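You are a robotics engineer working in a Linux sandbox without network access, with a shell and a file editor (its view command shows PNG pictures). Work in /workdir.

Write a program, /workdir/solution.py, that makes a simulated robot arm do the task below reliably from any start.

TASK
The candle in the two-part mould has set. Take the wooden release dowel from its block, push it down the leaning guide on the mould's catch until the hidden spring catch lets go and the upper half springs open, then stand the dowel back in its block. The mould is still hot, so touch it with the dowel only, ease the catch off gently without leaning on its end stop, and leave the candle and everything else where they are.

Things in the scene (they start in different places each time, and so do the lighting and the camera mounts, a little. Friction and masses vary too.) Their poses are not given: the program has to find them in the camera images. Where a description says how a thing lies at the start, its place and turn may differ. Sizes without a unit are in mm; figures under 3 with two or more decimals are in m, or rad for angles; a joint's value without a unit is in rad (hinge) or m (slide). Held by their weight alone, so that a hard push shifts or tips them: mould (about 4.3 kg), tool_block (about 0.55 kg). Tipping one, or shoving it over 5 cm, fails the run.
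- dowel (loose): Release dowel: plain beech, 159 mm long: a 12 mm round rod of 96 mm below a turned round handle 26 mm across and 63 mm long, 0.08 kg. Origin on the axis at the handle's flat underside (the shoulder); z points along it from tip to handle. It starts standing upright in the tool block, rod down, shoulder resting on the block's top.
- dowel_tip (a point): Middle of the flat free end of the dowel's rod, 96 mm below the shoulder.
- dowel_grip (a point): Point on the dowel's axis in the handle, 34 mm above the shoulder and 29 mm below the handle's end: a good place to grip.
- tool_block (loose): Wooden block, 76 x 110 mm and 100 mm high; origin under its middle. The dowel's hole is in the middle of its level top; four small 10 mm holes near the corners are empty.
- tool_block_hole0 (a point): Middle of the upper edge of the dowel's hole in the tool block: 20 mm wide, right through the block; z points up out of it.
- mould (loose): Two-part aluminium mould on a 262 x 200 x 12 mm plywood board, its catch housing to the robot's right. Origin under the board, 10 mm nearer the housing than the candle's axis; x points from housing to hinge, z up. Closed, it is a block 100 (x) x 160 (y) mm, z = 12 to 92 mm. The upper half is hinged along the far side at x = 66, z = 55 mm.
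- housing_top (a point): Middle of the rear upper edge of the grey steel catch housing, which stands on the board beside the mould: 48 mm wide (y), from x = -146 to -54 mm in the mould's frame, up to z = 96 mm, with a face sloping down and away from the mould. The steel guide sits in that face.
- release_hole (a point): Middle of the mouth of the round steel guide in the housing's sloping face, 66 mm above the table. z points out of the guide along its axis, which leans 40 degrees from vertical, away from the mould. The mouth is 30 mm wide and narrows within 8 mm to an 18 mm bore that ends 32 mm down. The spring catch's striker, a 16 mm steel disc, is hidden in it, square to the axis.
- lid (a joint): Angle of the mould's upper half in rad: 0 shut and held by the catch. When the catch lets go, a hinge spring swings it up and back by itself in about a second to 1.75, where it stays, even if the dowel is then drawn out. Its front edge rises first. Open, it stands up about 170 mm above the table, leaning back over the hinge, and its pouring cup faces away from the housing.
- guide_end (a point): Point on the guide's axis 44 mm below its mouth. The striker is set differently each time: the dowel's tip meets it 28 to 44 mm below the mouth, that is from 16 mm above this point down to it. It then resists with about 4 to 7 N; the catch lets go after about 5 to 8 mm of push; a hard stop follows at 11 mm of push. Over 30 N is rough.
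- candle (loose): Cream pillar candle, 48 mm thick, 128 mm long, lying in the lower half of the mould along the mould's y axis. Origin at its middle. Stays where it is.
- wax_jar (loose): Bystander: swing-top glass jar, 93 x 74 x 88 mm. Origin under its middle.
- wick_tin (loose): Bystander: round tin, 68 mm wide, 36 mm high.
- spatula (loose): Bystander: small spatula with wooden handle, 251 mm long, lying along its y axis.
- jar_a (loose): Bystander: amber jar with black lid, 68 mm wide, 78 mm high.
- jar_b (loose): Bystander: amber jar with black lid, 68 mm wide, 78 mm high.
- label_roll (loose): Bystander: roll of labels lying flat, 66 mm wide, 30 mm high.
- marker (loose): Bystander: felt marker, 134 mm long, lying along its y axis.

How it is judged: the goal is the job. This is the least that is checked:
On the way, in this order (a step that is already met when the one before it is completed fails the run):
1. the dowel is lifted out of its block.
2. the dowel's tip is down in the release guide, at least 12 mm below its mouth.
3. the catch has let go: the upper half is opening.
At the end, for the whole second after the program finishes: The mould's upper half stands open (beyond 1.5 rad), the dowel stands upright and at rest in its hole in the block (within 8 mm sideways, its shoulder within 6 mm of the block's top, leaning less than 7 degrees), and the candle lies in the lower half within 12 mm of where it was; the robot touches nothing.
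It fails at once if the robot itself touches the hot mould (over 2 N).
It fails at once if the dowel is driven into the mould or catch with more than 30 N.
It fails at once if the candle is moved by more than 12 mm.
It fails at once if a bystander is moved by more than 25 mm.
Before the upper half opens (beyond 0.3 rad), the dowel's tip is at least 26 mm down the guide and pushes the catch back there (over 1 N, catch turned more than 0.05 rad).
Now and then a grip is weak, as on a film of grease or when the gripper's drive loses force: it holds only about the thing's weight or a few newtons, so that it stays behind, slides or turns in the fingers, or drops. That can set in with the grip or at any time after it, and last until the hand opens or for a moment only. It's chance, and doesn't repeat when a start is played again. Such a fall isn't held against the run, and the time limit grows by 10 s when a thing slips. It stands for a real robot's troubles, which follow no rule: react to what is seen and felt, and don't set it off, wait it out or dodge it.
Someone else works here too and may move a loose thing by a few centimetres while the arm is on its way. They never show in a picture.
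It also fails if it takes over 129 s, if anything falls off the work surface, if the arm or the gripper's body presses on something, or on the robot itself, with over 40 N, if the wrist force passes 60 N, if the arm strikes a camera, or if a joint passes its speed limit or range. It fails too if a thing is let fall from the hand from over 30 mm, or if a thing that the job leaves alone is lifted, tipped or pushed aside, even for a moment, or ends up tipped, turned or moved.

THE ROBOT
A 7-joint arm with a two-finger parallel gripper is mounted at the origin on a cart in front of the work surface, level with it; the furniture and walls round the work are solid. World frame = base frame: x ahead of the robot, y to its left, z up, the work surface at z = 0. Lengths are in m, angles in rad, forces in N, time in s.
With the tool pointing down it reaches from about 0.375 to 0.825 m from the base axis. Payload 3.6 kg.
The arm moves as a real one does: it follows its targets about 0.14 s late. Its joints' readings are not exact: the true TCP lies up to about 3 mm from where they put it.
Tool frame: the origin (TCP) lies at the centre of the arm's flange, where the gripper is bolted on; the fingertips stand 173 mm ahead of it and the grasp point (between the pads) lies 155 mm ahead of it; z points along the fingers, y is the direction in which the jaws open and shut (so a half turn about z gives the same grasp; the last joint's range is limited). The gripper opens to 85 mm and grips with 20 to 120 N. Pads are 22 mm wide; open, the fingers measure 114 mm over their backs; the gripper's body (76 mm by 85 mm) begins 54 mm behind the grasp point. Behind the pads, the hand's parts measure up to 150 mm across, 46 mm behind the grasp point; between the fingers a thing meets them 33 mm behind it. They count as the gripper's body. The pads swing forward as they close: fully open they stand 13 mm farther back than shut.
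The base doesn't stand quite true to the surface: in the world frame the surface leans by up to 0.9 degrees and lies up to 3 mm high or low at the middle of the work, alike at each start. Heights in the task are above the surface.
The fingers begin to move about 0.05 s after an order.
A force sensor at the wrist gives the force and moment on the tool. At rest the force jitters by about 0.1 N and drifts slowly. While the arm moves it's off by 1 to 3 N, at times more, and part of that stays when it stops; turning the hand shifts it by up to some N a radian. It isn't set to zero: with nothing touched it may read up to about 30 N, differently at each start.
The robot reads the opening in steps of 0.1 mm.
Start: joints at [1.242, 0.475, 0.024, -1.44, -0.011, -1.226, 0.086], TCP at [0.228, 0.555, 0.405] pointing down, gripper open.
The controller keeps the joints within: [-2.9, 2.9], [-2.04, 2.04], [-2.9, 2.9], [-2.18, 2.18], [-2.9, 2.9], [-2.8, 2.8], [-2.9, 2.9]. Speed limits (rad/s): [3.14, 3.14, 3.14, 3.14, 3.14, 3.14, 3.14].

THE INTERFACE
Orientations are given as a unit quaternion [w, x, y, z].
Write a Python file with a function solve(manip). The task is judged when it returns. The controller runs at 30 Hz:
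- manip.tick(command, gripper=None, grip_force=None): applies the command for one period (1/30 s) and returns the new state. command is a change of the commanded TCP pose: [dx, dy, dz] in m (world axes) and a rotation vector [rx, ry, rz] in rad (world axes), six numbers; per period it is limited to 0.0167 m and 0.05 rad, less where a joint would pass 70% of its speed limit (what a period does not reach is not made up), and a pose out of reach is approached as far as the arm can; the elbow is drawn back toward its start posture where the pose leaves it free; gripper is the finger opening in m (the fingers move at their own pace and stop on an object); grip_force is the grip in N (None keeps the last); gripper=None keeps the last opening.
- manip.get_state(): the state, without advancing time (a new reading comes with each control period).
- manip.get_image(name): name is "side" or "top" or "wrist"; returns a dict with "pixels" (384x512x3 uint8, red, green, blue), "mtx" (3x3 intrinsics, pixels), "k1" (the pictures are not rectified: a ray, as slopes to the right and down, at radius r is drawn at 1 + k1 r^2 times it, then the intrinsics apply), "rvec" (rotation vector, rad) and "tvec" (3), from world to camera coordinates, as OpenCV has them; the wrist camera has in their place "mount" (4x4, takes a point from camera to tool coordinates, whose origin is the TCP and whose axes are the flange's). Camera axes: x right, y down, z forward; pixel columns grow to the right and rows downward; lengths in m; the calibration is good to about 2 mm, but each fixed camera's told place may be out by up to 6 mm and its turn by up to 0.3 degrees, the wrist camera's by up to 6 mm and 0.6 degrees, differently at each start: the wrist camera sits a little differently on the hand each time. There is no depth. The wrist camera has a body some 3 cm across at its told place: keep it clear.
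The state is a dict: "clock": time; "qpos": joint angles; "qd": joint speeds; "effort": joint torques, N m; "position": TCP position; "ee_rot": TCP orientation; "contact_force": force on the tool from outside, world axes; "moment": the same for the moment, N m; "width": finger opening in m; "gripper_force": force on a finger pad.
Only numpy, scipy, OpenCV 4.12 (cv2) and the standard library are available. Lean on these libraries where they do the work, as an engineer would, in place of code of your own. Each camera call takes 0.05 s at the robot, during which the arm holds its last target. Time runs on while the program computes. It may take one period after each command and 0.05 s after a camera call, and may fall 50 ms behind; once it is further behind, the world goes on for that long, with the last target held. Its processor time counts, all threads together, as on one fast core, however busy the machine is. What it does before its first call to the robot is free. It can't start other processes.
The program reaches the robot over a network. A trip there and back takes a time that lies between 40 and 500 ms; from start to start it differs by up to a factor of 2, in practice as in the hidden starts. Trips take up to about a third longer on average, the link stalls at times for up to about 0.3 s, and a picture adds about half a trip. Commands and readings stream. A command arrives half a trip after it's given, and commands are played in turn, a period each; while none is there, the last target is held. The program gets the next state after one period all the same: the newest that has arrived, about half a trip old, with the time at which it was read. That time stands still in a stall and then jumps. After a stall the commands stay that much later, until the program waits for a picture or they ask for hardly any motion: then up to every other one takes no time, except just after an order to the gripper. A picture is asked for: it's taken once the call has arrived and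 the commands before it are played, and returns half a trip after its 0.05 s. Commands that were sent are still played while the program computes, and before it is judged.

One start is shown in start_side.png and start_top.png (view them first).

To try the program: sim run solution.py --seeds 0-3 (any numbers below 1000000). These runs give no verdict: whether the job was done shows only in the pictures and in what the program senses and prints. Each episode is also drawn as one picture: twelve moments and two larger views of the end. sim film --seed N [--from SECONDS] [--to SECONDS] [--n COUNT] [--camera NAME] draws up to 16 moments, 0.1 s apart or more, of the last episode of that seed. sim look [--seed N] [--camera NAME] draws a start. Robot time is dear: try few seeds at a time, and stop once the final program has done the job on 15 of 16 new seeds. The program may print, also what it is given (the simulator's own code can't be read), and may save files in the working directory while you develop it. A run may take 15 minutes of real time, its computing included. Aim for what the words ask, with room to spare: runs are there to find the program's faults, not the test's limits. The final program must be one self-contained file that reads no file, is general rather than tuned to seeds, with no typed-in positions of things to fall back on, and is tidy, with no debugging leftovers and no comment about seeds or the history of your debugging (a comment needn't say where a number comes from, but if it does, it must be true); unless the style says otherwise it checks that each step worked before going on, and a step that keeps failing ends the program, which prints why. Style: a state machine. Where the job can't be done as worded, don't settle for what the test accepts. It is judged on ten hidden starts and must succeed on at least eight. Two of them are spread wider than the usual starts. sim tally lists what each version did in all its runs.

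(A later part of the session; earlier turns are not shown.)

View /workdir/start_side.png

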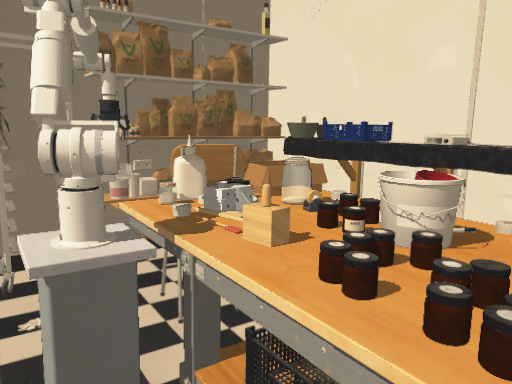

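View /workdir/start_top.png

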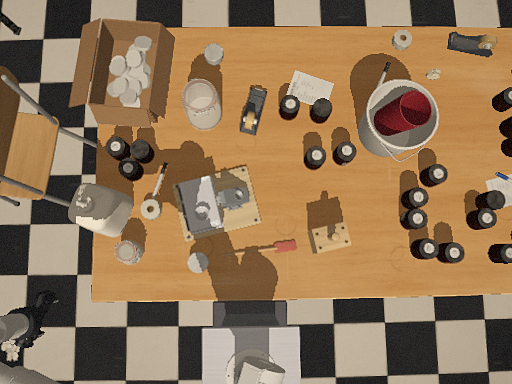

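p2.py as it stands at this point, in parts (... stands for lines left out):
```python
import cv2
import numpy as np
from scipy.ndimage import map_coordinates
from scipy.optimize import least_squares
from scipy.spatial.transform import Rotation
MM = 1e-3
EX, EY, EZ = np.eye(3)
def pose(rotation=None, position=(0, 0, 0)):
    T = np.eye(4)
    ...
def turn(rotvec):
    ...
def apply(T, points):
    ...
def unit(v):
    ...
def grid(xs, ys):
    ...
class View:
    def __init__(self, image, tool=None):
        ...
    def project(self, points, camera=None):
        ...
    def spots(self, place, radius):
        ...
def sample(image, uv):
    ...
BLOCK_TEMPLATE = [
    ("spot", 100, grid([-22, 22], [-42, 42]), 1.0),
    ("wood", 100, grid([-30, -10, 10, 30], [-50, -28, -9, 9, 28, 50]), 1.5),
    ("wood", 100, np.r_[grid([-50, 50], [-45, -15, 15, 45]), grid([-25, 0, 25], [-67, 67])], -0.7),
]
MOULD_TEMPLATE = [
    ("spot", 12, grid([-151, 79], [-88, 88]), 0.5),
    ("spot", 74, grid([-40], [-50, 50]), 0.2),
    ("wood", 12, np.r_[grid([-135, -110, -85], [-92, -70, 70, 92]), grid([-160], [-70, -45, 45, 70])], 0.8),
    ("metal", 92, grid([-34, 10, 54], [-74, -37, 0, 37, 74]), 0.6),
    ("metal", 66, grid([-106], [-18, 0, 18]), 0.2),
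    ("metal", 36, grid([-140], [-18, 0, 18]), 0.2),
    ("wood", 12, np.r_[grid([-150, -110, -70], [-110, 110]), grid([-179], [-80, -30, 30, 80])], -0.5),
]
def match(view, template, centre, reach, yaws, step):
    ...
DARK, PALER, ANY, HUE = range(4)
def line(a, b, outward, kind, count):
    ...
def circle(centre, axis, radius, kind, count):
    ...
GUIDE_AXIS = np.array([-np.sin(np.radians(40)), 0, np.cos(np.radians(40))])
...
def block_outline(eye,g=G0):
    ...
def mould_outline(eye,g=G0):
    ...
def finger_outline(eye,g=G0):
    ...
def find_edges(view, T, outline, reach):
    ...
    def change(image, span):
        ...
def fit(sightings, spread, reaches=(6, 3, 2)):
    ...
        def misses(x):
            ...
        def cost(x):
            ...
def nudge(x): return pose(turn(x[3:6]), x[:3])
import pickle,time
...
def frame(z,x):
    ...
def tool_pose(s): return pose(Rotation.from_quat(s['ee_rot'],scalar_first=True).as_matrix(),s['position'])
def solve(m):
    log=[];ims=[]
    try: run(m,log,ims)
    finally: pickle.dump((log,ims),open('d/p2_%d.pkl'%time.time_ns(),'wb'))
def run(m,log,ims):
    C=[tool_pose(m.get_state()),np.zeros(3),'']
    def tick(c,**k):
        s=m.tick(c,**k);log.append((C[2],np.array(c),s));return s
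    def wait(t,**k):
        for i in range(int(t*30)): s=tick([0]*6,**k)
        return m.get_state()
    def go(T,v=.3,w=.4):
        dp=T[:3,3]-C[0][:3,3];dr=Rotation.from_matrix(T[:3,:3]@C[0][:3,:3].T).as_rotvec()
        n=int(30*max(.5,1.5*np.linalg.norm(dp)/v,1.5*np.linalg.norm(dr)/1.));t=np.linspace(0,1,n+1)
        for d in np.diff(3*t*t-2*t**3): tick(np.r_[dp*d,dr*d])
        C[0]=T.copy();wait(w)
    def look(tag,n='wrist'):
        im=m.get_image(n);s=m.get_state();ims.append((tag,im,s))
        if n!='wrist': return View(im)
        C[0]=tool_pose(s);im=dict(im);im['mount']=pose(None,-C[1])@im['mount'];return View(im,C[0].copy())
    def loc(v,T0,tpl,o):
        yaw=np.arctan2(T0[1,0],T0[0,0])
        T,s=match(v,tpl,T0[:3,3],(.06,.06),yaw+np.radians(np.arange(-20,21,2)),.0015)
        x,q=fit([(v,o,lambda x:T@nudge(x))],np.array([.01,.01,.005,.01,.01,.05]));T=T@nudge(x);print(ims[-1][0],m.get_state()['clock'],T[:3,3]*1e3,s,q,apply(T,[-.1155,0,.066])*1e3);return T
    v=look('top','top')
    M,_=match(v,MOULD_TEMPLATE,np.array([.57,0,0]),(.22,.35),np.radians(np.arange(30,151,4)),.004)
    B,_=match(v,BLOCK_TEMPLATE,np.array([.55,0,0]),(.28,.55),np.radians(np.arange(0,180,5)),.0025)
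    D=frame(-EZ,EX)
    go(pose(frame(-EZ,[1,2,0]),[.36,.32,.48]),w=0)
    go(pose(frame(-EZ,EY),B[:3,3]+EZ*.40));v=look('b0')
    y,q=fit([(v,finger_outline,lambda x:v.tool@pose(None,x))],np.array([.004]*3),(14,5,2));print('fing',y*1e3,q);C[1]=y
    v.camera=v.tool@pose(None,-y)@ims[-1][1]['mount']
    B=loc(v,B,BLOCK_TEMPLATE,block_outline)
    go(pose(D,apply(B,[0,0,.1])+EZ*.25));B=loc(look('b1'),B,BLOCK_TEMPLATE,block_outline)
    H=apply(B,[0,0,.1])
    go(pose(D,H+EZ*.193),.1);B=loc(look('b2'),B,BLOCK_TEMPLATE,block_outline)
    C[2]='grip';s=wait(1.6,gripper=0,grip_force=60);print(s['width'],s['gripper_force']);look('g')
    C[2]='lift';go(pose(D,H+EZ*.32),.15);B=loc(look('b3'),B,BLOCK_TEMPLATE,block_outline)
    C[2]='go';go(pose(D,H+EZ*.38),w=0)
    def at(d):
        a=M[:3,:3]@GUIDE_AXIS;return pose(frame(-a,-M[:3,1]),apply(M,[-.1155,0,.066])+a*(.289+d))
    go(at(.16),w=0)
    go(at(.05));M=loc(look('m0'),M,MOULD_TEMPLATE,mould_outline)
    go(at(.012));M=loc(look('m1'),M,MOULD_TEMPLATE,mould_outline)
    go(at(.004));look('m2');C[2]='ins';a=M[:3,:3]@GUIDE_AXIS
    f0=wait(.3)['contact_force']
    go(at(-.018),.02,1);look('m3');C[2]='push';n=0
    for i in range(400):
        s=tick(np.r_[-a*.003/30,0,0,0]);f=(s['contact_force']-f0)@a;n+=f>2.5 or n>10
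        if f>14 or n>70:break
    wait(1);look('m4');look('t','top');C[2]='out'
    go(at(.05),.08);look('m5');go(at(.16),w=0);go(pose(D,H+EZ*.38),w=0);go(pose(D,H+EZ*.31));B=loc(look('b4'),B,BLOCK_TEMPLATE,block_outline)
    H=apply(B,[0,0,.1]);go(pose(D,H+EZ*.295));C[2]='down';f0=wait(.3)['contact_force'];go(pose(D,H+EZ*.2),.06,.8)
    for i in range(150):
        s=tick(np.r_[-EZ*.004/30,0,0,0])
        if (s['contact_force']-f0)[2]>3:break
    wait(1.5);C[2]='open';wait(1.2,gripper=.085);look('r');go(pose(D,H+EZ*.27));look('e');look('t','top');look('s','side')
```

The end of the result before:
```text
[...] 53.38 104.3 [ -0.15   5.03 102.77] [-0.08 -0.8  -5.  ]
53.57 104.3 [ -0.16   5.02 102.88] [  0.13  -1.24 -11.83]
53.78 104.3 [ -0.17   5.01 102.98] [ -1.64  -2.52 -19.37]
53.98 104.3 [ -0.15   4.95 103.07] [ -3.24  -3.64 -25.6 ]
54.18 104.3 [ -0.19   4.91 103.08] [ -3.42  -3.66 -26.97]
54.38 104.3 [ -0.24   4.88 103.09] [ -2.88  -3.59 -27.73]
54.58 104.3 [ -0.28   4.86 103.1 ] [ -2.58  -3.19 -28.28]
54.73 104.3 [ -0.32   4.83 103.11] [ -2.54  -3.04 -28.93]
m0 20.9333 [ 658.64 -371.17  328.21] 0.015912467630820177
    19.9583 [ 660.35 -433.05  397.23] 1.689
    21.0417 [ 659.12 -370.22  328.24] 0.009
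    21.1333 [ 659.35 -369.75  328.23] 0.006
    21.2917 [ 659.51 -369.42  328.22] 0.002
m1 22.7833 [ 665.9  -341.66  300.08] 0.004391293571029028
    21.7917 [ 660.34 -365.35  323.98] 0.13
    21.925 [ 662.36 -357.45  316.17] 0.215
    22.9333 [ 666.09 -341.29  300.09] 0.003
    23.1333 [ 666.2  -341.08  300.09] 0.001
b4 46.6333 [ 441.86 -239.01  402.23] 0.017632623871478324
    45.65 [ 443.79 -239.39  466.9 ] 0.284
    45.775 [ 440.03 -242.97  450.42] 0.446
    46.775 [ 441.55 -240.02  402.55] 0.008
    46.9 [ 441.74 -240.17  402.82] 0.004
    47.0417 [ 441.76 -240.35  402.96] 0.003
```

```bash
cd /workdir; cat > t4.py <<'E'
from p2 import *
import glob
def draw(v,L,box,k=3):
    a=cv2.resize((255*(v.pixels[...,::-1]/255.)**.7).astype('u1'),None,fx=k,fy=k,interpolation=cv2.INTER_CUBIC)
    for P,c in L:
        for p in P: cv2.circle(a,tuple(np.rint((p*k+(k-1)/2)*8).astype(int).tolist()),9,c,-1,cv2.LINE_AA,3)
    x,y,w,h=box;return a[y*k:(y+h)*k,x*k:(x+w)*k]
if __name__=='__main__':
 out=[]
 for f,y,c in zip(sorted(glob.glob('d/p2*')),([.22,.72,3.57],[-.86,.89,-3.6]),([.615,0,0],[.665,-.035,0])):
  log,ims=pickle.load(open(f,'rb'))
  for t,im,s in ims:
    if t[0]!='m':continue
    im=dict(im);im['mount']=pose(None,-np.array(y)*MM)@im['mount'];v=View(im,tool_pose(s))
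    T,sc=match(v,MOULD_TEMPLATE,np.array(c),(.06,.06),np.radians(np.arange(50,110,2)),.0015)
    x,q=fit([(v,mould_outline,lambda x:T@nudge(x))],np.array([.01,.01,.005,.01,.01,.05]));e=fit.edges[0];T2=T@nudge(x)
    print(t,apply(T,[-.1155,0,.066])*1e3,apply(T2,[-.1155,0,.066])*1e3,np.degrees(x[3:]),q)
    L=[(v.project(apply(T2,e[2])),(255,0,0)),(e[3],(0,0,255))]
    L+=[(v.project(apply(v.tool,circle((0,0,z),EZ,r,0,16)[:,:3])),(0,255,0)) for z,r in((289,6),(193,13),(130,13))]
    if t in('m0','m1'):out.append(draw(v,L,(140,70,256,256)))
 cv2.imwrite('m.png',np.vstack([np.hstack(out[:2]),np.hstack(out[2:])]))
E
python3 t4.py
```

View /workdir/m.png

```text
m0 [ 582.31 -109.85   66.  ] [ 580.02 -111.53   67.66] [-0.28  0.1   0.37] 0.7283950617283951
m1 [ 582.31 -114.35   66.  ] [ 579.48 -117.13   67.87] [-0.03  0.3   0.02] 0.6851851851851852
m2 [ 578.5  -111.53   66.  ] [ 579.35 -114.95   68.14] [-0.36  0.13  2.03] 0.7222222222222222
m3 [ 582.31 -114.35   66.  ] [ 579.79 -114.97   68.25] [-0.12  0.3   0.32] 0.654320987654321
m4 [ 583.81 -111.35   66.  ] [ 580.96 -113.18   67.55] [ 0.49  0.19 -0.37] 0.46296296296296297
m5 [ 578.5  -110.03   66.  ] [ 579.63 -114.08   68.77] [-0.3   0.28  2.2 ] 0.6358024691358025
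m0 [ 663.97 -147.43   66.  ] [ 665.52 -150.15   68.78] [-0.09  0.1   2.05] 0.7407407407407407
m1 [ 666.5 -149.    66. ] [ 665.74 -152.86   67.76] [0.45 0.04 0.2 ] 0.7222222222222222
m2 [ 668. -152.   66.] [ 665.59 -153.12   67.79] [0.22 0.07 0.13] 0.6851851851851852
m3 [ 666.5 -149.    66. ] [ 665.49 -153.03   67.13] [ 0.14 -0.09  0.14] 0.6111111111111112
m4 [ 668. -149.   66.] [ 665.8  -151.95   67.95] [ 0.41  0.48 -0.24] 0.4506172839506173
m5 [ 668. -149.   66.] [ 665.84 -152.88   68.  ] [0.35 0.07 0.37] 0.6234567901234568
```

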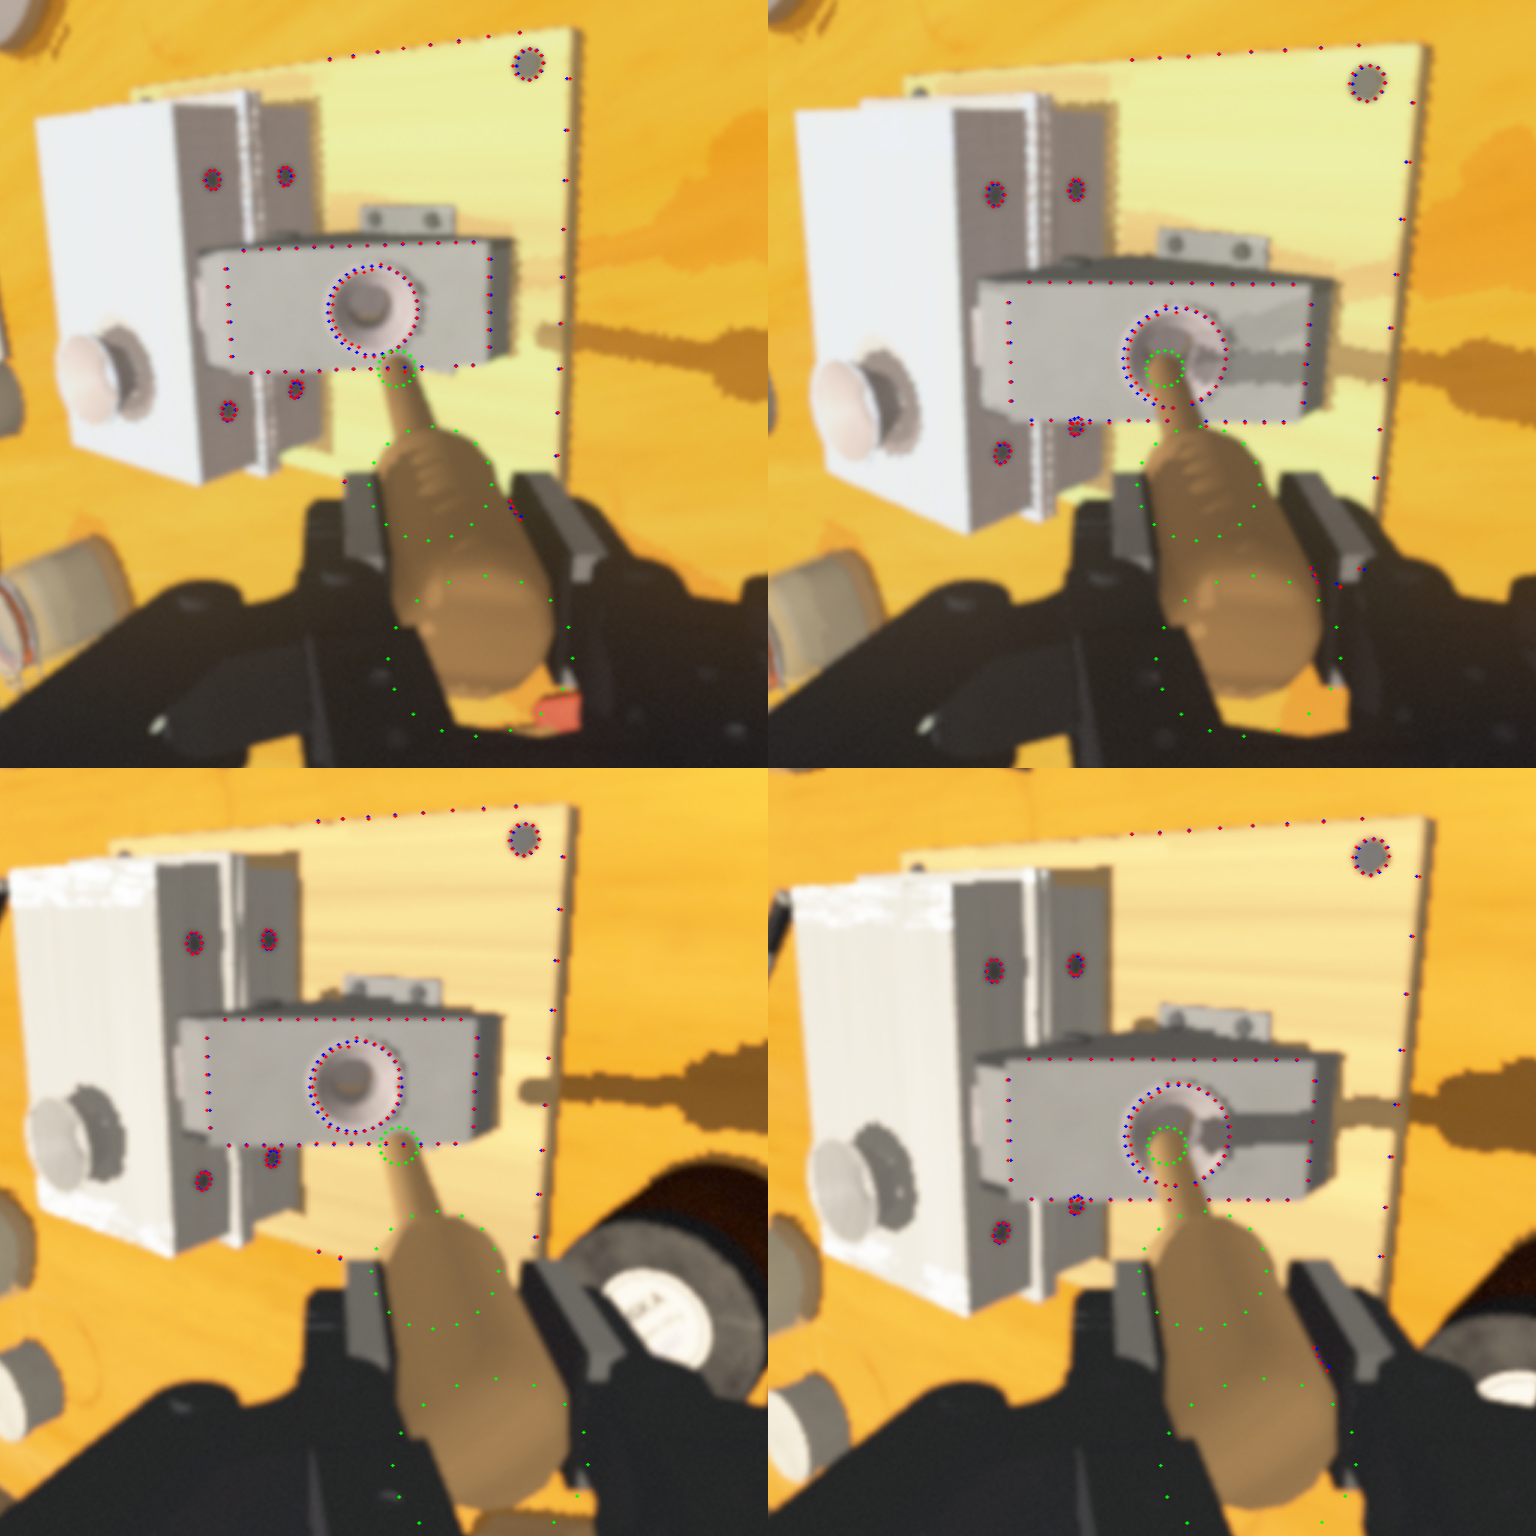

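```bash
cd /workdir; python3 - <<'E'
s=open('p2.py').read().replace("d/p2_%d.pkl'%time.time_ns()","d/p3_XX.pkl'").replace('grip_force=60','grip_force=25')
a=s[:s.index("    go(at(-.018)")]+'''    go(at(-.024),.02,1);look('m3');wait(1.5,gripper=.085);look('x0');go(at(.06),.08);look('x1');go(at(.12))
    go(pose(frame(-EZ,M[:3,0]),apply(M,[-.19,0,.40])));look('x2');look('xt','top');look('xs','side');go(pose(D,apply(M,[-.17,0,.40])));look('x3')
'''
open('p3a.py','w').write(a.replace('XX','a'))
b=s[:s.index("    C[2]='go'")]+'''    go(pose(D,H+EZ*.32-EX*.09));look('x0');P=H+[.0,.15,.32];go(pose(D,P));look('x1');wait(2,gripper=.085);look('x2');go(pose(D,P-EZ*.1));look('x3');go(pose(D,P));go(pose(D,[.3,.3,.5]));look('xt','top');look('xs','side')
'''
open('p3b.py','w').write(b.replace('XX','b'))
E
sim run p3a.py --seeds 1; sim run p3b.py --seeds 7; python3 -c "
import pickle,cv2,numpy as np,glob
I=[]
for f in sorted(glob.glob('d/p3*')):
  log,ims=pickle.load(open(f,'rb'))
  I+=[i[1]['pixels'][...,::-1] for i in ims if i[0][0]=='x']
cv2.imwrite('m.png',np.vstack([np.hstack(I[k:k+3]) for k in (0,3,6,9)]))"
```

View /workdir/m.png

```text
seed 1: ran (42.32 s, 0.27 s of it while the program computed)
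  peaks (forces smoothed over 0.04 s; joint_speed as a share of its limit): {'wrist_N': 8.43, 'joint_speed': 0.41}
  printed:
    fing [-3.46 -3.37 -2.09] 0.9583333333333334
    b0 3.9833 [545.01 286.4   -4.07] 2.491049 0.9743589743589743 [653.92 247.93  61.92]
    b1 7.375 [548.01 286.71  -2.5 ] 2.5 1.0 [656.47 246.29  63.08]
    b2 9.1917 [547.46 286.17  -5.11] 2.120463 0.875 [656.15 245.82  60.12]
    0.02511 27.673622701486238
    b3 13.8 [547.61 287.16  -3.84] 2.4 0.9431818181818182 [656.38 247.2   61.5 ]
    m0 19.375 [579.41   7.32   1.02] 2.1092186 0.6419753086419753 [ 603.46 -105.64   67.03]
    m1 20.9833 [579.14   4.08   0.6 ] 2.0644584 0.6049382716049383 [ 603.31 -108.91   66.51]
seed 1 drawn, picture: /workdir/pics/film_7_1.png
1 run
seed 7: ran (29.61 s, 0.11 s of it while the program computed)
  peaks (forces smoothed over 0.04 s; joint_speed as a share of its limit): {'wrist_N': 3.3, 'joint_speed': 0.34}
  printed:
    fing [-1.3  -0.87 -2.61] 0.9583333333333334
    b0 6.0667 [ 427.77 -296.73    6.25] 2.5 0.9852941176470589 [ 540.29 -323.02   72.16]
    b1 9.4 [ 428.47 -297.6     5.87] 2.5 0.9204545454545454 [ 541.   -324.44   71.55]
    b2 11.225 [ 428.24 -297.44    5.33] 2.3744729 0.8181818181818182 [ 541.14 -324.35   70.34]
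    0.02565 2.119244672055629
    b3 15.8583 [ 428.21 -297.4     5.55] 2.5 0.9772727272727273 [ 540.62 -324.55   71.31]
seed 7 drawn, picture: /workdir/pics/film_8_7.png
1 run
```

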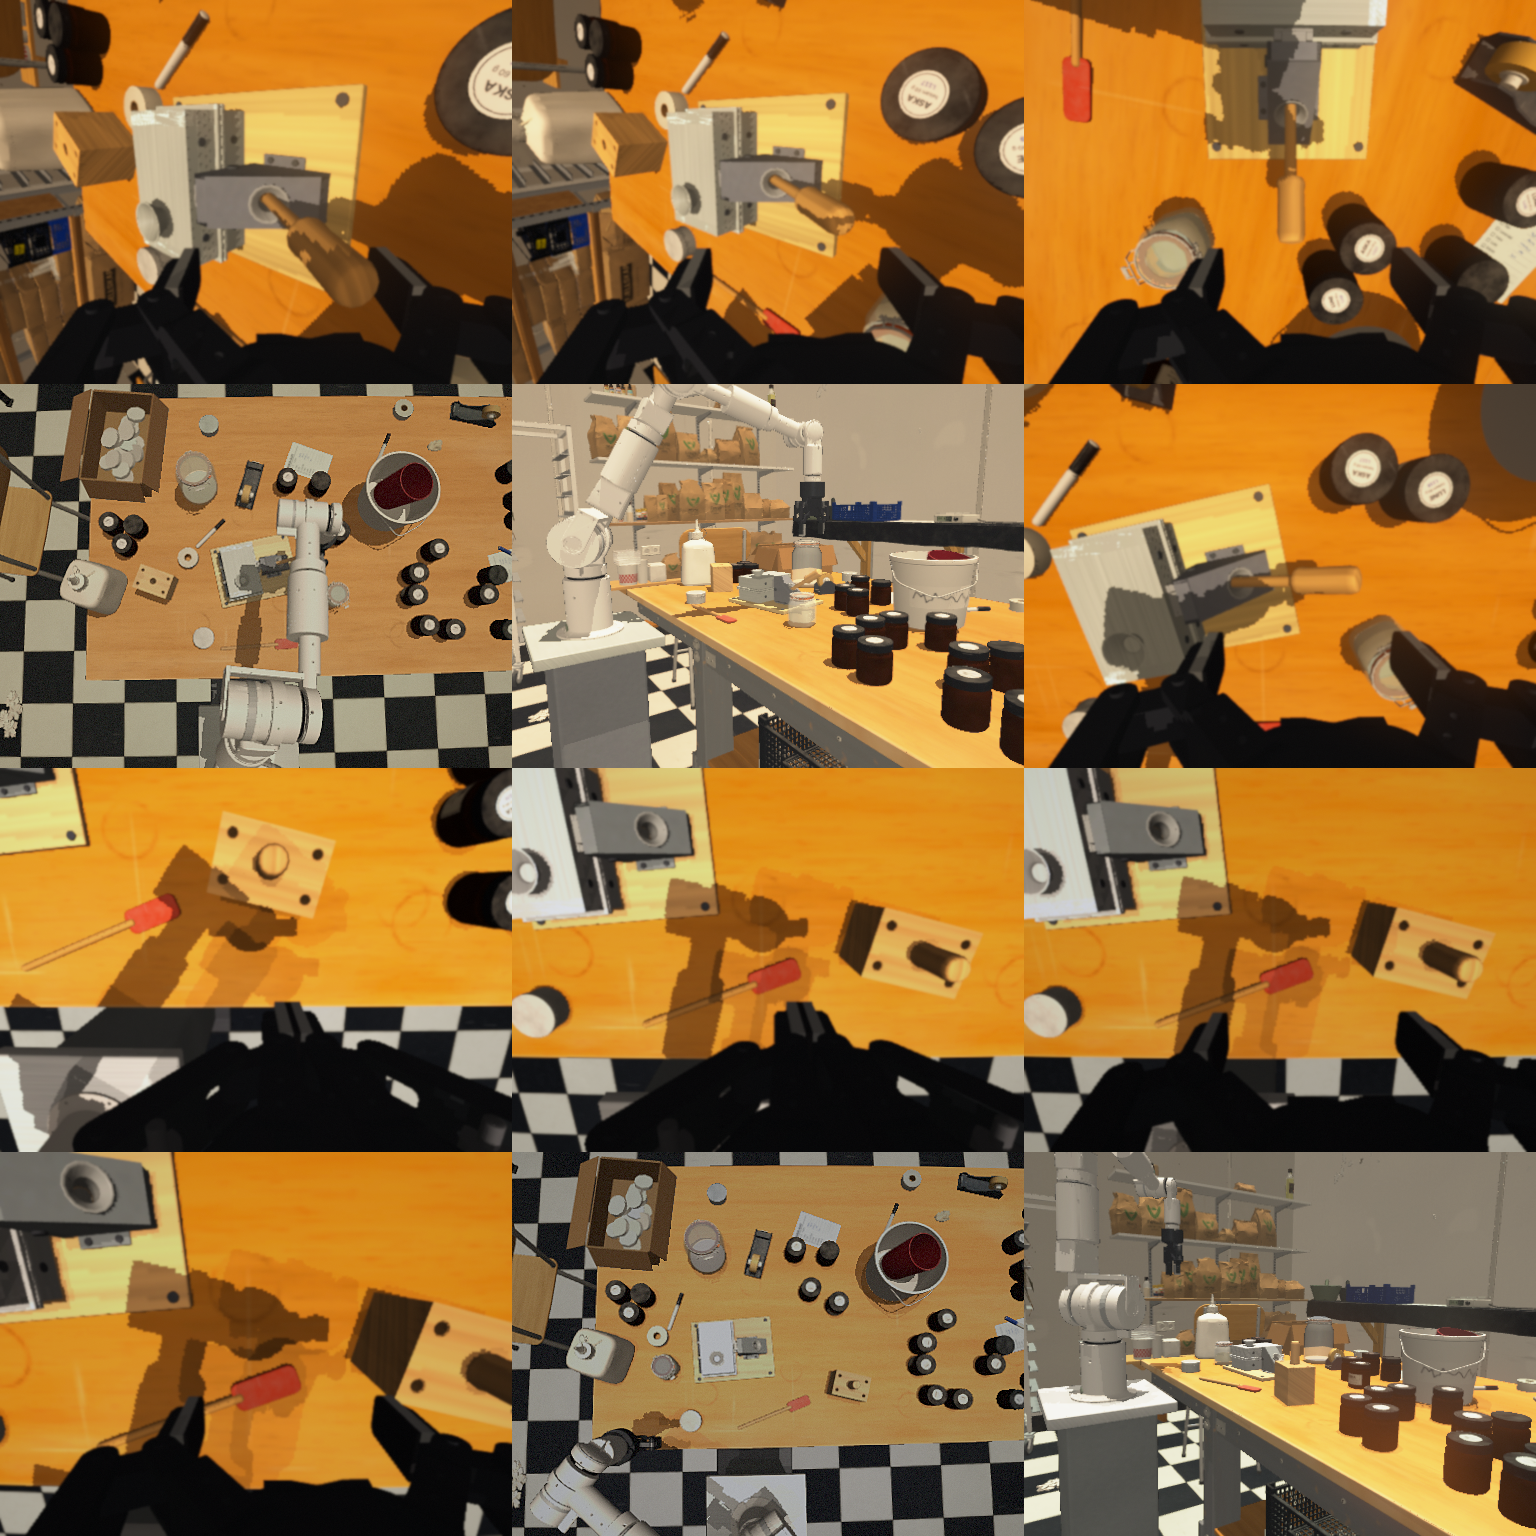

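```bash
cd /workdir; cat > t5.py <<'E'
from t4 import *
log,ims=pickle.load(open('d/p3_b.pkl','rb'))
for l in [l for l in log if l[0] in('grip','lift')][:110:3]: s=l[2];print(l[0],s['clock'],s['width'],round(s['gripper_force'],2),s['position']*1e3,s['contact_force'])
vb=[View(i[1],tool_pose(i[2])) for i in ims if i[0]=='x2'][0]
log,ims=pickle.load(open('d/p3_a.pkl','rb'))
for l in [l for l in log if l[0] in('grip','lift','go')][:200:5]: s=l[2];print(l[0],s['clock'],s['width'],round(s['gripper_force'],2),s['position']*1e3,s['contact_force'])
V={i[0]:View(i[1],tool_pose(i[2])) for i in ims if i[0] in('x2','x3','x0')}
cv2.imwrite('m.png',np.vstack([np.hstack([draw(V['x2'],[],(220,100,150,150),5),draw(V['x3'],[],(195,120,150,150),5)]),np.hstack([draw(V['x0'],[],(235,165,150,150),5),draw(vb,[],(320,110,150,150),5)])]))
E
python3 t5.py
```

View /workdir/m.png

```text
grip 11.25 0.085455 0.0 [ 428.84 -297.35  298.25] [  2.84 -12.51   1.32]
grip 11.3167 0.085455 0.0 [ 428.81 -297.33  298.59] [  3.26 -12.98   1.27]
grip 11.3667 0.085455 0.0 [ 428.8  -297.31  298.79] [  3.16 -12.76   1.1 ]
grip 11.3667 0.085455 0.0 [ 428.8  -297.31  298.79] [  3.16 -12.76   1.1 ]
grip 11.65 0.085455 0.0 [ 428.75 -297.27  299.29] [  3.37 -12.91   1.05]
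grip 11.7583 0.085455 0.0 [ 428.74 -297.27  299.34] [  3.42 -12.96   1.39]
grip 11.8417 0.085455 0.0 [ 428.74 -297.27  299.36] [  3.52 -13.16   1.22]
grip 11.9083 0.078705 0.0 [ 428.81 -297.28  299.4 ] [  3.55 -12.91   1.41]
grip 12.05 0.058995 0.0 [ 428.74 -297.25  299.35] [  3.43 -13.01   1.  ]
grip 12.1583 0.042660000000000003 0.0 [ 428.72 -297.27  299.36] [  3.64 -12.99   1.22]
grip 12.25 0.028215 0.32 [ 428.71 -297.28  299.37] [  3.42 -13.04   1.43]
grip 12.3583 0.02538 24.89 [ 428.7  -297.24  299.46] [  3.51 -12.89   1.79]
grip 12.4583 0.02538 24.89 [ 428.7  -297.24  299.45] [  3.39 -12.86   1.91]
grip 12.5583 0.02592 5.88 [ 428.69 -297.26  299.38] [  3.46 -12.8    1.23]
grip 12.6583 0.02565 1.0 [ 428.67 -297.29  299.3 ] [  3.31 -12.85   1.21]
grip 12.7333 0.02565 1.91 [ 428.68 -297.29  299.3 ] [  3.27 -12.74   1.06]
lift 13.6417 0.02565 2.13 [ 428.73 -297.28  299.37] [  3.38 -12.39   0.84]
lift 13.7333 0.02565 2.13 [ 428.73 -297.27  299.37] [  3.17 -12.77   1.19]
lift 13.85 0.02565 2.13 [ 428.73 -297.27  299.36] [  3.49 -12.67   0.95]
lift 13.95 0.02565 2.13 [ 428.73 -297.27  299.37] [  3.22 -12.74   1.08]
lift 14.05 0.02565 2.13 [ 428.73 -297.27  299.37] [  3.62 -12.63   1.06]
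lift 14.15 0.02565 2.09 [ 428.77 -297.28  300.  ] [  3.28 -12.76   1.01]
lift 14.25 0.02565 2.13 [ 427.61 -296.76  302.87] [  2.64 -13.09   0.51]
lift 14.3417 0.02565 2.12 [ 427.45 -296.64  309.54] [  3.1  -12.93   0.39]
lift 14.4417 0.02565 2.12 [ 428.01 -296.87  320.34] [  2.98 -12.64   0.18]
lift 14.55 0.024165 0.68 [ 428.36 -297.06  334.51] [  3.4 -11.9   0.7]
lift 14.6417 0.01107 0.0 [ 428.36 -297.1   347.73] [  2.95 -12.58   0.13]
lift 14.75 0.0 0.0 [ 428.41 -297.14  364.01] [  2.43 -12.47   1.14]
lift 14.8583 0.0 0.0 [ 428.45 -297.18  380.25] [  3.96 -12.31   2.17]
lift 14.925 0.0 0.0 [ 428.46 -297.19  389.75] [  2.71 -11.99   2.73]
lift 15.05 0.0 0.0 [ 428.48 -297.22  405.63] [  3.42 -12.82   2.01]
lift 15.15 0.0 0.0 [ 428.6  -297.27  415.58] [  3.31 -12.19   1.3 ]
lift 15.2 0.0 0.0 [ 428.65 -297.29  419.32] [  3.66 -12.78   1.48]
lift 15.9333 0.0 0.0 [ 429.01 -297.46  426.12] [  2.98 -12.84   1.32]
lift 16.0583 0.0 0.0 [ 429.01 -297.45  426.13] [  3.   -12.81   1.37]
lift 16.1333 0.0 0.0 [ 429.01 -297.44  426.13] [  2.9  -12.79   0.9 ]
lift 16.2583 0.0 0.0 [ 429.01 -297.44  426.15] [  3.13 -12.68   1.31]
grip 9.2167 0.085455 0.0 [548.41 286.79 288.8 ] [ -1.35 -11.33  -4.97]
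grip 9.3917 0.085455 0.0 [548.36 286.77 289.99] [ -1.61 -11.16  -5.19]
grip 9.5417 0.085455 0.0 [548.33 286.76 290.58] [ -1.33 -11.12  -5.16]
grip 9.7417 0.07317 0.0 [548.28 286.76 290.85] [ -1.39 -11.28  -4.53]
grip 9.8917 0.05157 0.0 [548.29 286.73 290.88] [ -1.23 -11.3   -4.9 ]
grip 10.075 0.02511 27.56 [548.36 286.71 291.02] [ -0.91 -11.32  -4.32]
grip 10.2333 0.02511 27.59 [548.35 286.71 291.02] [ -1.49 -11.33  -4.05]
grip 10.4083 0.02511 27.62 [548.35 286.71 291.01] [ -1.37 -11.09  -3.79]
grip 10.575 0.02511 27.64 [548.35 286.71 290.99] [ -1.47 -11.35  -3.66]
grip 10.7333 0.02511 27.67 [548.34 286.71 290.99] [ -1.27 -11.3   -3.51]
lift 11.5917 0.02511 27.74 [548.33 286.72 290.95] [ -1.23 -11.55  -2.89]
lift 11.775 0.02511 27.76 [548.33 286.72 290.95] [ -1.   -11.21  -2.81]
lift 11.9167 0.02511 27.76 [548.33 286.72 290.94] [ -1.42 -11.26  -2.79]
lift 12.0917 0.02511 27.52 [547.82 286.64 292.45] [ -0.76 -11.13  -6.24]
lift 12.2333 0.02511 27.47 [547.1  286.03 300.99] [ -1.74 -10.59  -5.71]
lift 12.4333 0.02511 27.48 [547.97 286.54 324.79] [ -1.35 -11.96  -5.52]
lift 12.6083 0.02511 27.48 [548.2  286.68 350.61] [ -1.44 -10.96  -5.48]
lift 12.7417 0.02511 27.49 [548.2  286.68 366.95] [ -2.12 -12.02  -5.23]
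lift 12.9083 0.02511 27.48 [548.38 286.79 388.32] [ -0.68 -11.25  -5.46]
lift 13.0917 0.02511 27.48 [548.43 286.81 407.95] [ -1.35 -10.24  -5.52]
go 13.9083 0.02511 27.49 [548.54 286.89 417.67] [ -1.17 -11.26  -5.65]
go 14.1083 0.02511 27.49 [548.53 286.89 417.69] [ -1.34 -11.22  -5.55]
go 14.275 0.02511 27.48 [548.5  286.89 417.74] [ -1.19 -10.87  -5.79]
go 14.4333 0.02511 27.48 [548.08 286.67 426.13] [ -1.53 -10.82  -6.76]
go 14.55 0.02511 27.48 [548.3  286.74 443.74] [ -1.79 -10.79  -5.97]
go 14.7667 0.02511 27.48 [548.26 286.6  473.11] [ -1.17 -11.03  -5.07]
go 14.9333 0.02511 27.48 [548.63 284.53 476.87] [ -1.85 -10.97  -5.81]
go 15.1 0.02511 27.49 [549.19 277.68 477.33] [ -2.09 -11.15  -5.31]
go 15.2417 0.02511 27.48 [552.28 261.47 475.12] [ -1.31 -10.99  -6.06]
go 15.4333 0.02511 27.48 [557.68 231.84 472.14] [ -1.87 -11.7   -4.79]
go 15.5333 0.02511 27.48 [560.89 213.5  470.35] [ -1.74 -10.69  -5.79]
go 15.775 0.02511 27.49 [569.98 160.76 465.23] [ -1.1  -11.26  -7.59]
go 15.8833 0.02511 27.49 [574.67 134.14 462.85] [ -1.57 -11.64  -6.03]
go 16.1083 0.02511 27.5 [582.73  78.16 459.42] [ -2.33 -12.75  -6.42]
go 16.275 0.02511 27.5 [589.32  33.34 454.04] [ -0.92 -10.71  -6.51]
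go 16.425 0.02511 27.49 [597.26 -10.07 449.74] [ -0.82 -12.05  -6.41]
go 16.5917 0.02511 27.49 [605.45 -60.47 444.84] [ -1.62 -11.35  -6.79]
go 16.7583 0.02511 27.48 [ 613.17 -111.92  439.97] [ -1.25 -11.64  -6.26]
go 16.9417 0.02511 27.5 [ 621.84 -164.02  434.74] [ -0.44 -12.26  -5.58]
go 17.0917 0.02511 27.5 [ 628.6  -204.97  430.66] [ -1.01 -12.17  -7.43]
```

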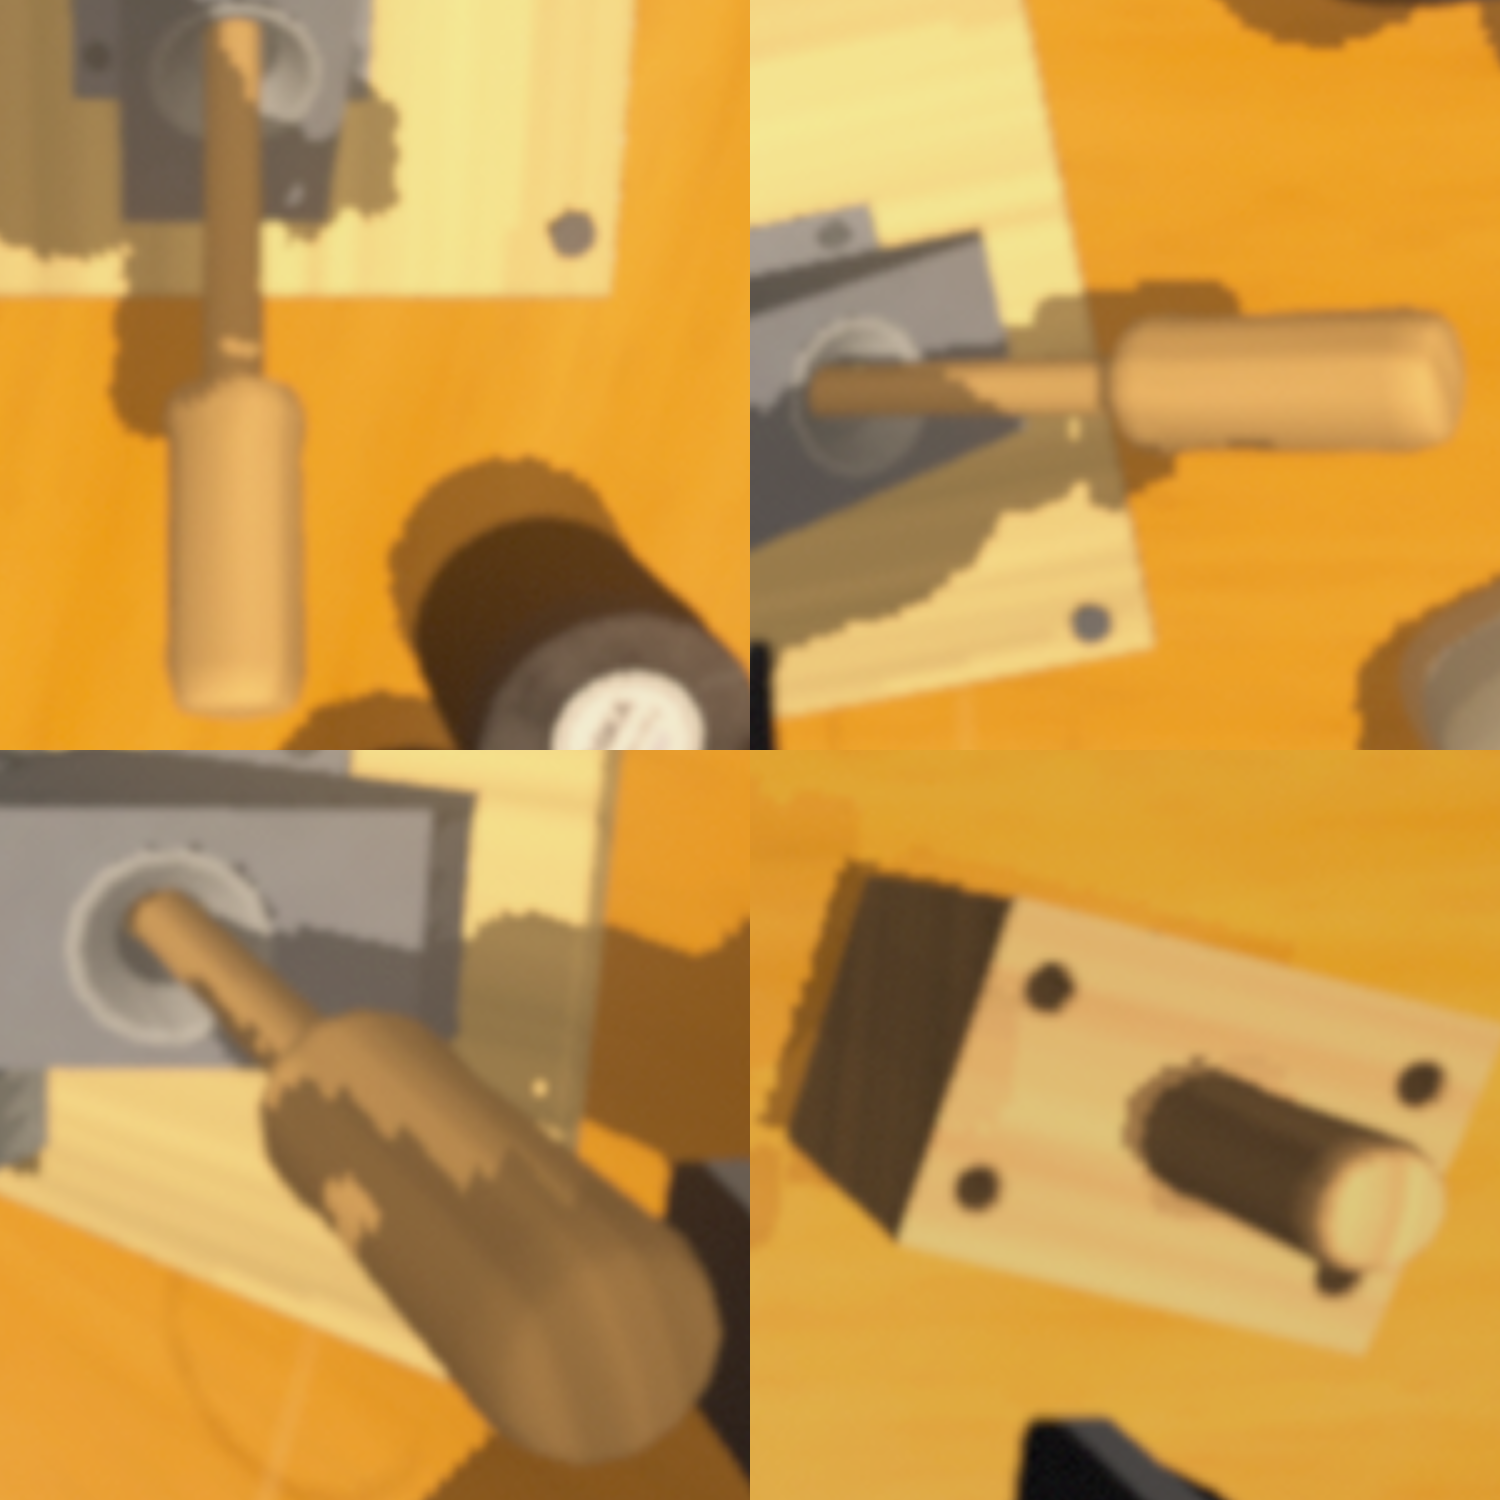

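```bash
cd /workdir; cat > t6.py <<'E'
from t4 import *
G0['fx']=10
def load(f):
    log,ims=pickle.load(open(f,'rb'))
    if 'p1' in f: ims=[(t,)+i[1:] for t,i in zip('top a a m0 m1 m2 b0 b1 b2 t s'.split(),ims)]
    i=[i for i in ims if i[0]=='b0'][0];v=View(i[1],tool_pose(i[2]))
    y,q=fit([(v,finger_outline,lambda x:v.tool@pose(None,x))],np.array([.004]*3),(14,5,2))
    V={}
    for t,im,s in ims:
        if 'mount' in im: im=dict(im);im['mount']=pose(None,-y)@im['mount'];V[t]=View(im,tool_pose(s))
        else: V[t]=View(im)
    M,_=match(V['top'],MOULD_TEMPLATE,np.array([.57,0,0]),(.22,.35),np.radians(np.arange(30,151,4)),.004)
    B,_=match(V['top'],BLOCK_TEMPLATE,np.array([.55,0,0]),(.28,.55),np.radians(np.arange(0,180,5)),.0025)
    return V,M,B,log
def mo(eye,g=G0):
    c=circle((g['mx'],0,66),GUIDE_AXIS,g['mr'],DARK,20);c[:,6:9]*=-1
    return np.vstack([mould_outline(eye,g)[32:],c,circle((g['mx'],0,66),GUIDE_AXIS,g['mi'],DARK,20),line((-40,-80,92),(-40,80,92),EZ,ANY,12),line((-40,-80,92),(60,-80,92),-EY,PALER,6),line((-40,80,92),(60,80,92),EY,PALER,6)])
G0.update(mi=15,mr=18)
if __name__=='__main__':
 S=[]
 for f in ['d/p1.pkl']+sorted(glob.glob('d/p2*'))+['d/p3_a.pkl']:
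    V,M,B,log=load(f);yaw=np.arctan2(M[1,0],M[0,0])
    v=V['b1'];T,sc=match(v,BLOCK_TEMPLATE,B[:3,3],(.06,.06),np.radians(np.arange(0,180,2)),.0015)
    print(f,'block pale',np.percentile(sample(v.pale,v.project(apply(T,np.c_[BLOCK_TEMPLATE[1][2],np.full(24,100)]*MM))),[10,50,90]))
    for t in ('m0','m1','m2','m3','m4','m5'):
        if t not in V: continue
        v=V[t];T,sc=match(v,MOULD_TEMPLATE,M[:3,3],(.06,.06),yaw+np.radians(np.arange(-10,10,1)),.0015)
        x,q=fit([(v,mo,lambda x:T@nudge(x))],np.array([.01,.01,.005,.01,.01,.05]));T=T@nudge(x)
        if t<'m3':S.append([v,T])
        P=lambda pts,T=T:np.percentile(sample(v.pale,v.project(apply(T,np.array(pts)*MM))),[10,50,90])
        print(t,round(q,2),'dowel',P([(10,y,z) for y in(-6,0,6) for z in range(140,190,8)],v.tool),'board',P([(x,-70,12) for x in range(-150,-60,10)]),'candle',P([(0,y,72) for y in range(-55,56,10)]),'lid',P([(70,y,z) for y in range(-65,66,10) for z in (110,130,150)]))
 K='dy dz1 dz0 dr sx sy sz sr mx mr mi tx lz lx wy bx0'.split()
 for it in range(4):
    E=[find_edges(v,T,mo(None),2.5) for v,T in S]
    def res(p):
        o=mo(None,{**G0,**dict(zip(K,p))})
        return np.concatenate([((v.project(apply(T@nudge(x*MM),o[e[0],:3]))-e[1])*e[2]).sum(1) for (v,T),e,x in zip(S,E,p[len(K):].reshape(-1,6))])
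    r=least_squares(res,np.r_[[G0[k] for k in K],np.zeros(6*len(S))],loss='cauchy',f_scale=.4,max_nfev=40)
    G0.update(zip(K,r.x))
    for s,x in zip(S,r.x[len(K):].reshape(-1,6)): s[1]=s[1]@nudge(x*MM)
    print({k:round(float(G0[k]),1) for k in K},np.median(abs(r.fun)))
E
python3 t6.py
```

```text
d/p1.pkl block pale [0.33 0.33 0.38]
m0 0.88 dowel [0.39 0.4  0.41] board [0.41 0.41 0.41] candle [0.92 0.92 0.92] lid [-0.01  0.05  0.57]
m1 0.72 dowel [0.4  0.96 1.03] board [0.4  0.41 0.41] candle [0.91 0.92 0.92] lid [0.   0.33 0.74]
m2 0.79 dowel [0.38 0.97 1.03] board [0.39 0.39 0.39] candle [0.91 0.91 0.91] lid [-0.02  0.    0.72]
d/p2_1799214973283812759.pkl block pale [0.25 0.26 0.26]
m0 0.78 dowel [0.3  0.31 0.32] board [0.58 0.58 0.58] candle [1.12 1.12 1.13] lid [0.   0.05 0.66]
m1 0.79 dowel [0.3  0.33 0.34] board [0.58 0.58 0.59] candle [1.12 1.12 1.13] lid [-0.02  0.03  0.71]
m2 0.8 dowel [0.3  0.33 0.34] board [0.57 0.58 0.59] candle [1.12 1.12 1.12] lid [-0.01  0.06  0.71]
m3 0.77 dowel [0.31 0.33 0.35] board [0.58 0.58 0.59] candle [1.12 1.12 1.12] lid [0.02 0.17 0.83]
m4 0.53 dowel [0.32 0.34 0.36] board [0.57 0.58 0.58] candle [1.07 1.09 1.09] lid [0.86 0.87 0.87]
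m5 0.65 dowel [0.3  0.32 0.33] board [0.57 0.57 0.58] candle [1.08 1.09 1.1 ] lid [0.86 0.86 0.88]
d/p2_1799214974755175131.pkl block pale [0.31 0.32 0.43]
m0 0.77 dowel [0.31 0.32 0.32] board [0.42 0.43 0.43] candle [0.98 1.   1.  ] lid [-0.04  0.    0.75]
m1 0.8 dowel [0.31 0.32 0.33] board [0.43 0.43 0.44] candle [0.98 1.   1.  ] lid [-0.03  0.02  0.72]
m2 0.77 dowel [0.31 0.32 0.32] board [0.43 0.43 0.43] candle [0.98 1.   1.  ] lid [-0.04  0.02  0.74]
m3 0.7 dowel [0.31 0.32 0.33] board [0.42 0.43 0.43] candle [0.97 0.99 1.  ] lid [-0.03  0.06  0.75]
m4 0.44 dowel [0.31 0.32 0.33] board [0.42 0.42 0.43] candle [0.91 0.93 0.94] lid [0.91 0.92 0.92]
m5 0.62 dowel [0.31 0.32 0.32] board [0.43 0.44 0.44] candle [0.96 0.98 0.99] lid [0.91 0.92 0.93]
d/p3_a.pkl block pale [0.24 0.27 0.31]
m0 0.73 dowel [0.25 0.26 0.27] board [0.46 0.46 0.47] candle [0.83 0.83 0.83] lid [-0.01  0.08  0.25]
m1 0.73 dowel [0.26 0.26 0.28] board [0.45 0.46 0.46] candle [0.83 0.83 0.83] lid [-0.02  0.16  0.25]
m2 0.74 dowel [0.25 0.26 0.28] board [0.45 0.46 0.46] candle [0.82 0.83 0.83] lid [-0.02  0.16  0.25]
m3 0.66 dowel [0.25 0.27 0.28] board [0.44 0.45 0.45] candle [0.82 0.82 0.83] lid [-0.01  0.24  0.25]
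{'dy': 50.2, 'dz1': 73.4, 'dz0': 28.5, 'dr': 4.3, 'sx': -152.8, 'sy': 88.0, 'sz': 14.7, 'sr': 5.7, 'mx': -115.1, 'mr': 18.0, 'mi': 14.8, 'tx': -68.8, 'lz': 33.7, 'lx': -147.8, 'wy': 24.1, 'bx0': -168.1} 0.20762597558876147
{'dy': 50.2, 'dz1': 73.3, 'dz0': 28.2, 'dr': 4.4, 'sx': -153.0, 'sy': 88.1, 'sz': 14.7, 'sr': 5.7, 'mx': -115.1, 'mr': 18.0, 'mi': 14.9, 'tx': -68.8, 'lz': 34.0, 'lx': -148.0, 'wy': 24.2, 'bx0': -168.4} 0.18696423977585772
{'dy': 50.2, 'dz1': 73.3, 'dz0': 28.1, 'dr': 4.5, 'sx': -153.0, 'sy': 88.2, 'sz': 14.6, 'sr': 5.7, 'mx': -115.1, 'mr': 18.0, 'mi': 14.9, 'tx': -68.7, 'lz': 34.0, 'lx': -148.1, 'wy': 24.2, 'bx0': -168.5} 0.18950761279163916
{'dy': 50.3, 'dz1': 73.2, 'dz0': 28.0, 'dr': 4.5, 'sx': -153.0, 'sy': 88.2, 'sz': 14.6, 'sr': 5.7, 'mx': -115.1, 'mr': 18.0, 'mi': 14.9, 'tx': -68.7, 'lz': 34.2, 'lx': -148.1, 'wy': 24.2, 'bx0': -168.6} 0.18028719727031706
```

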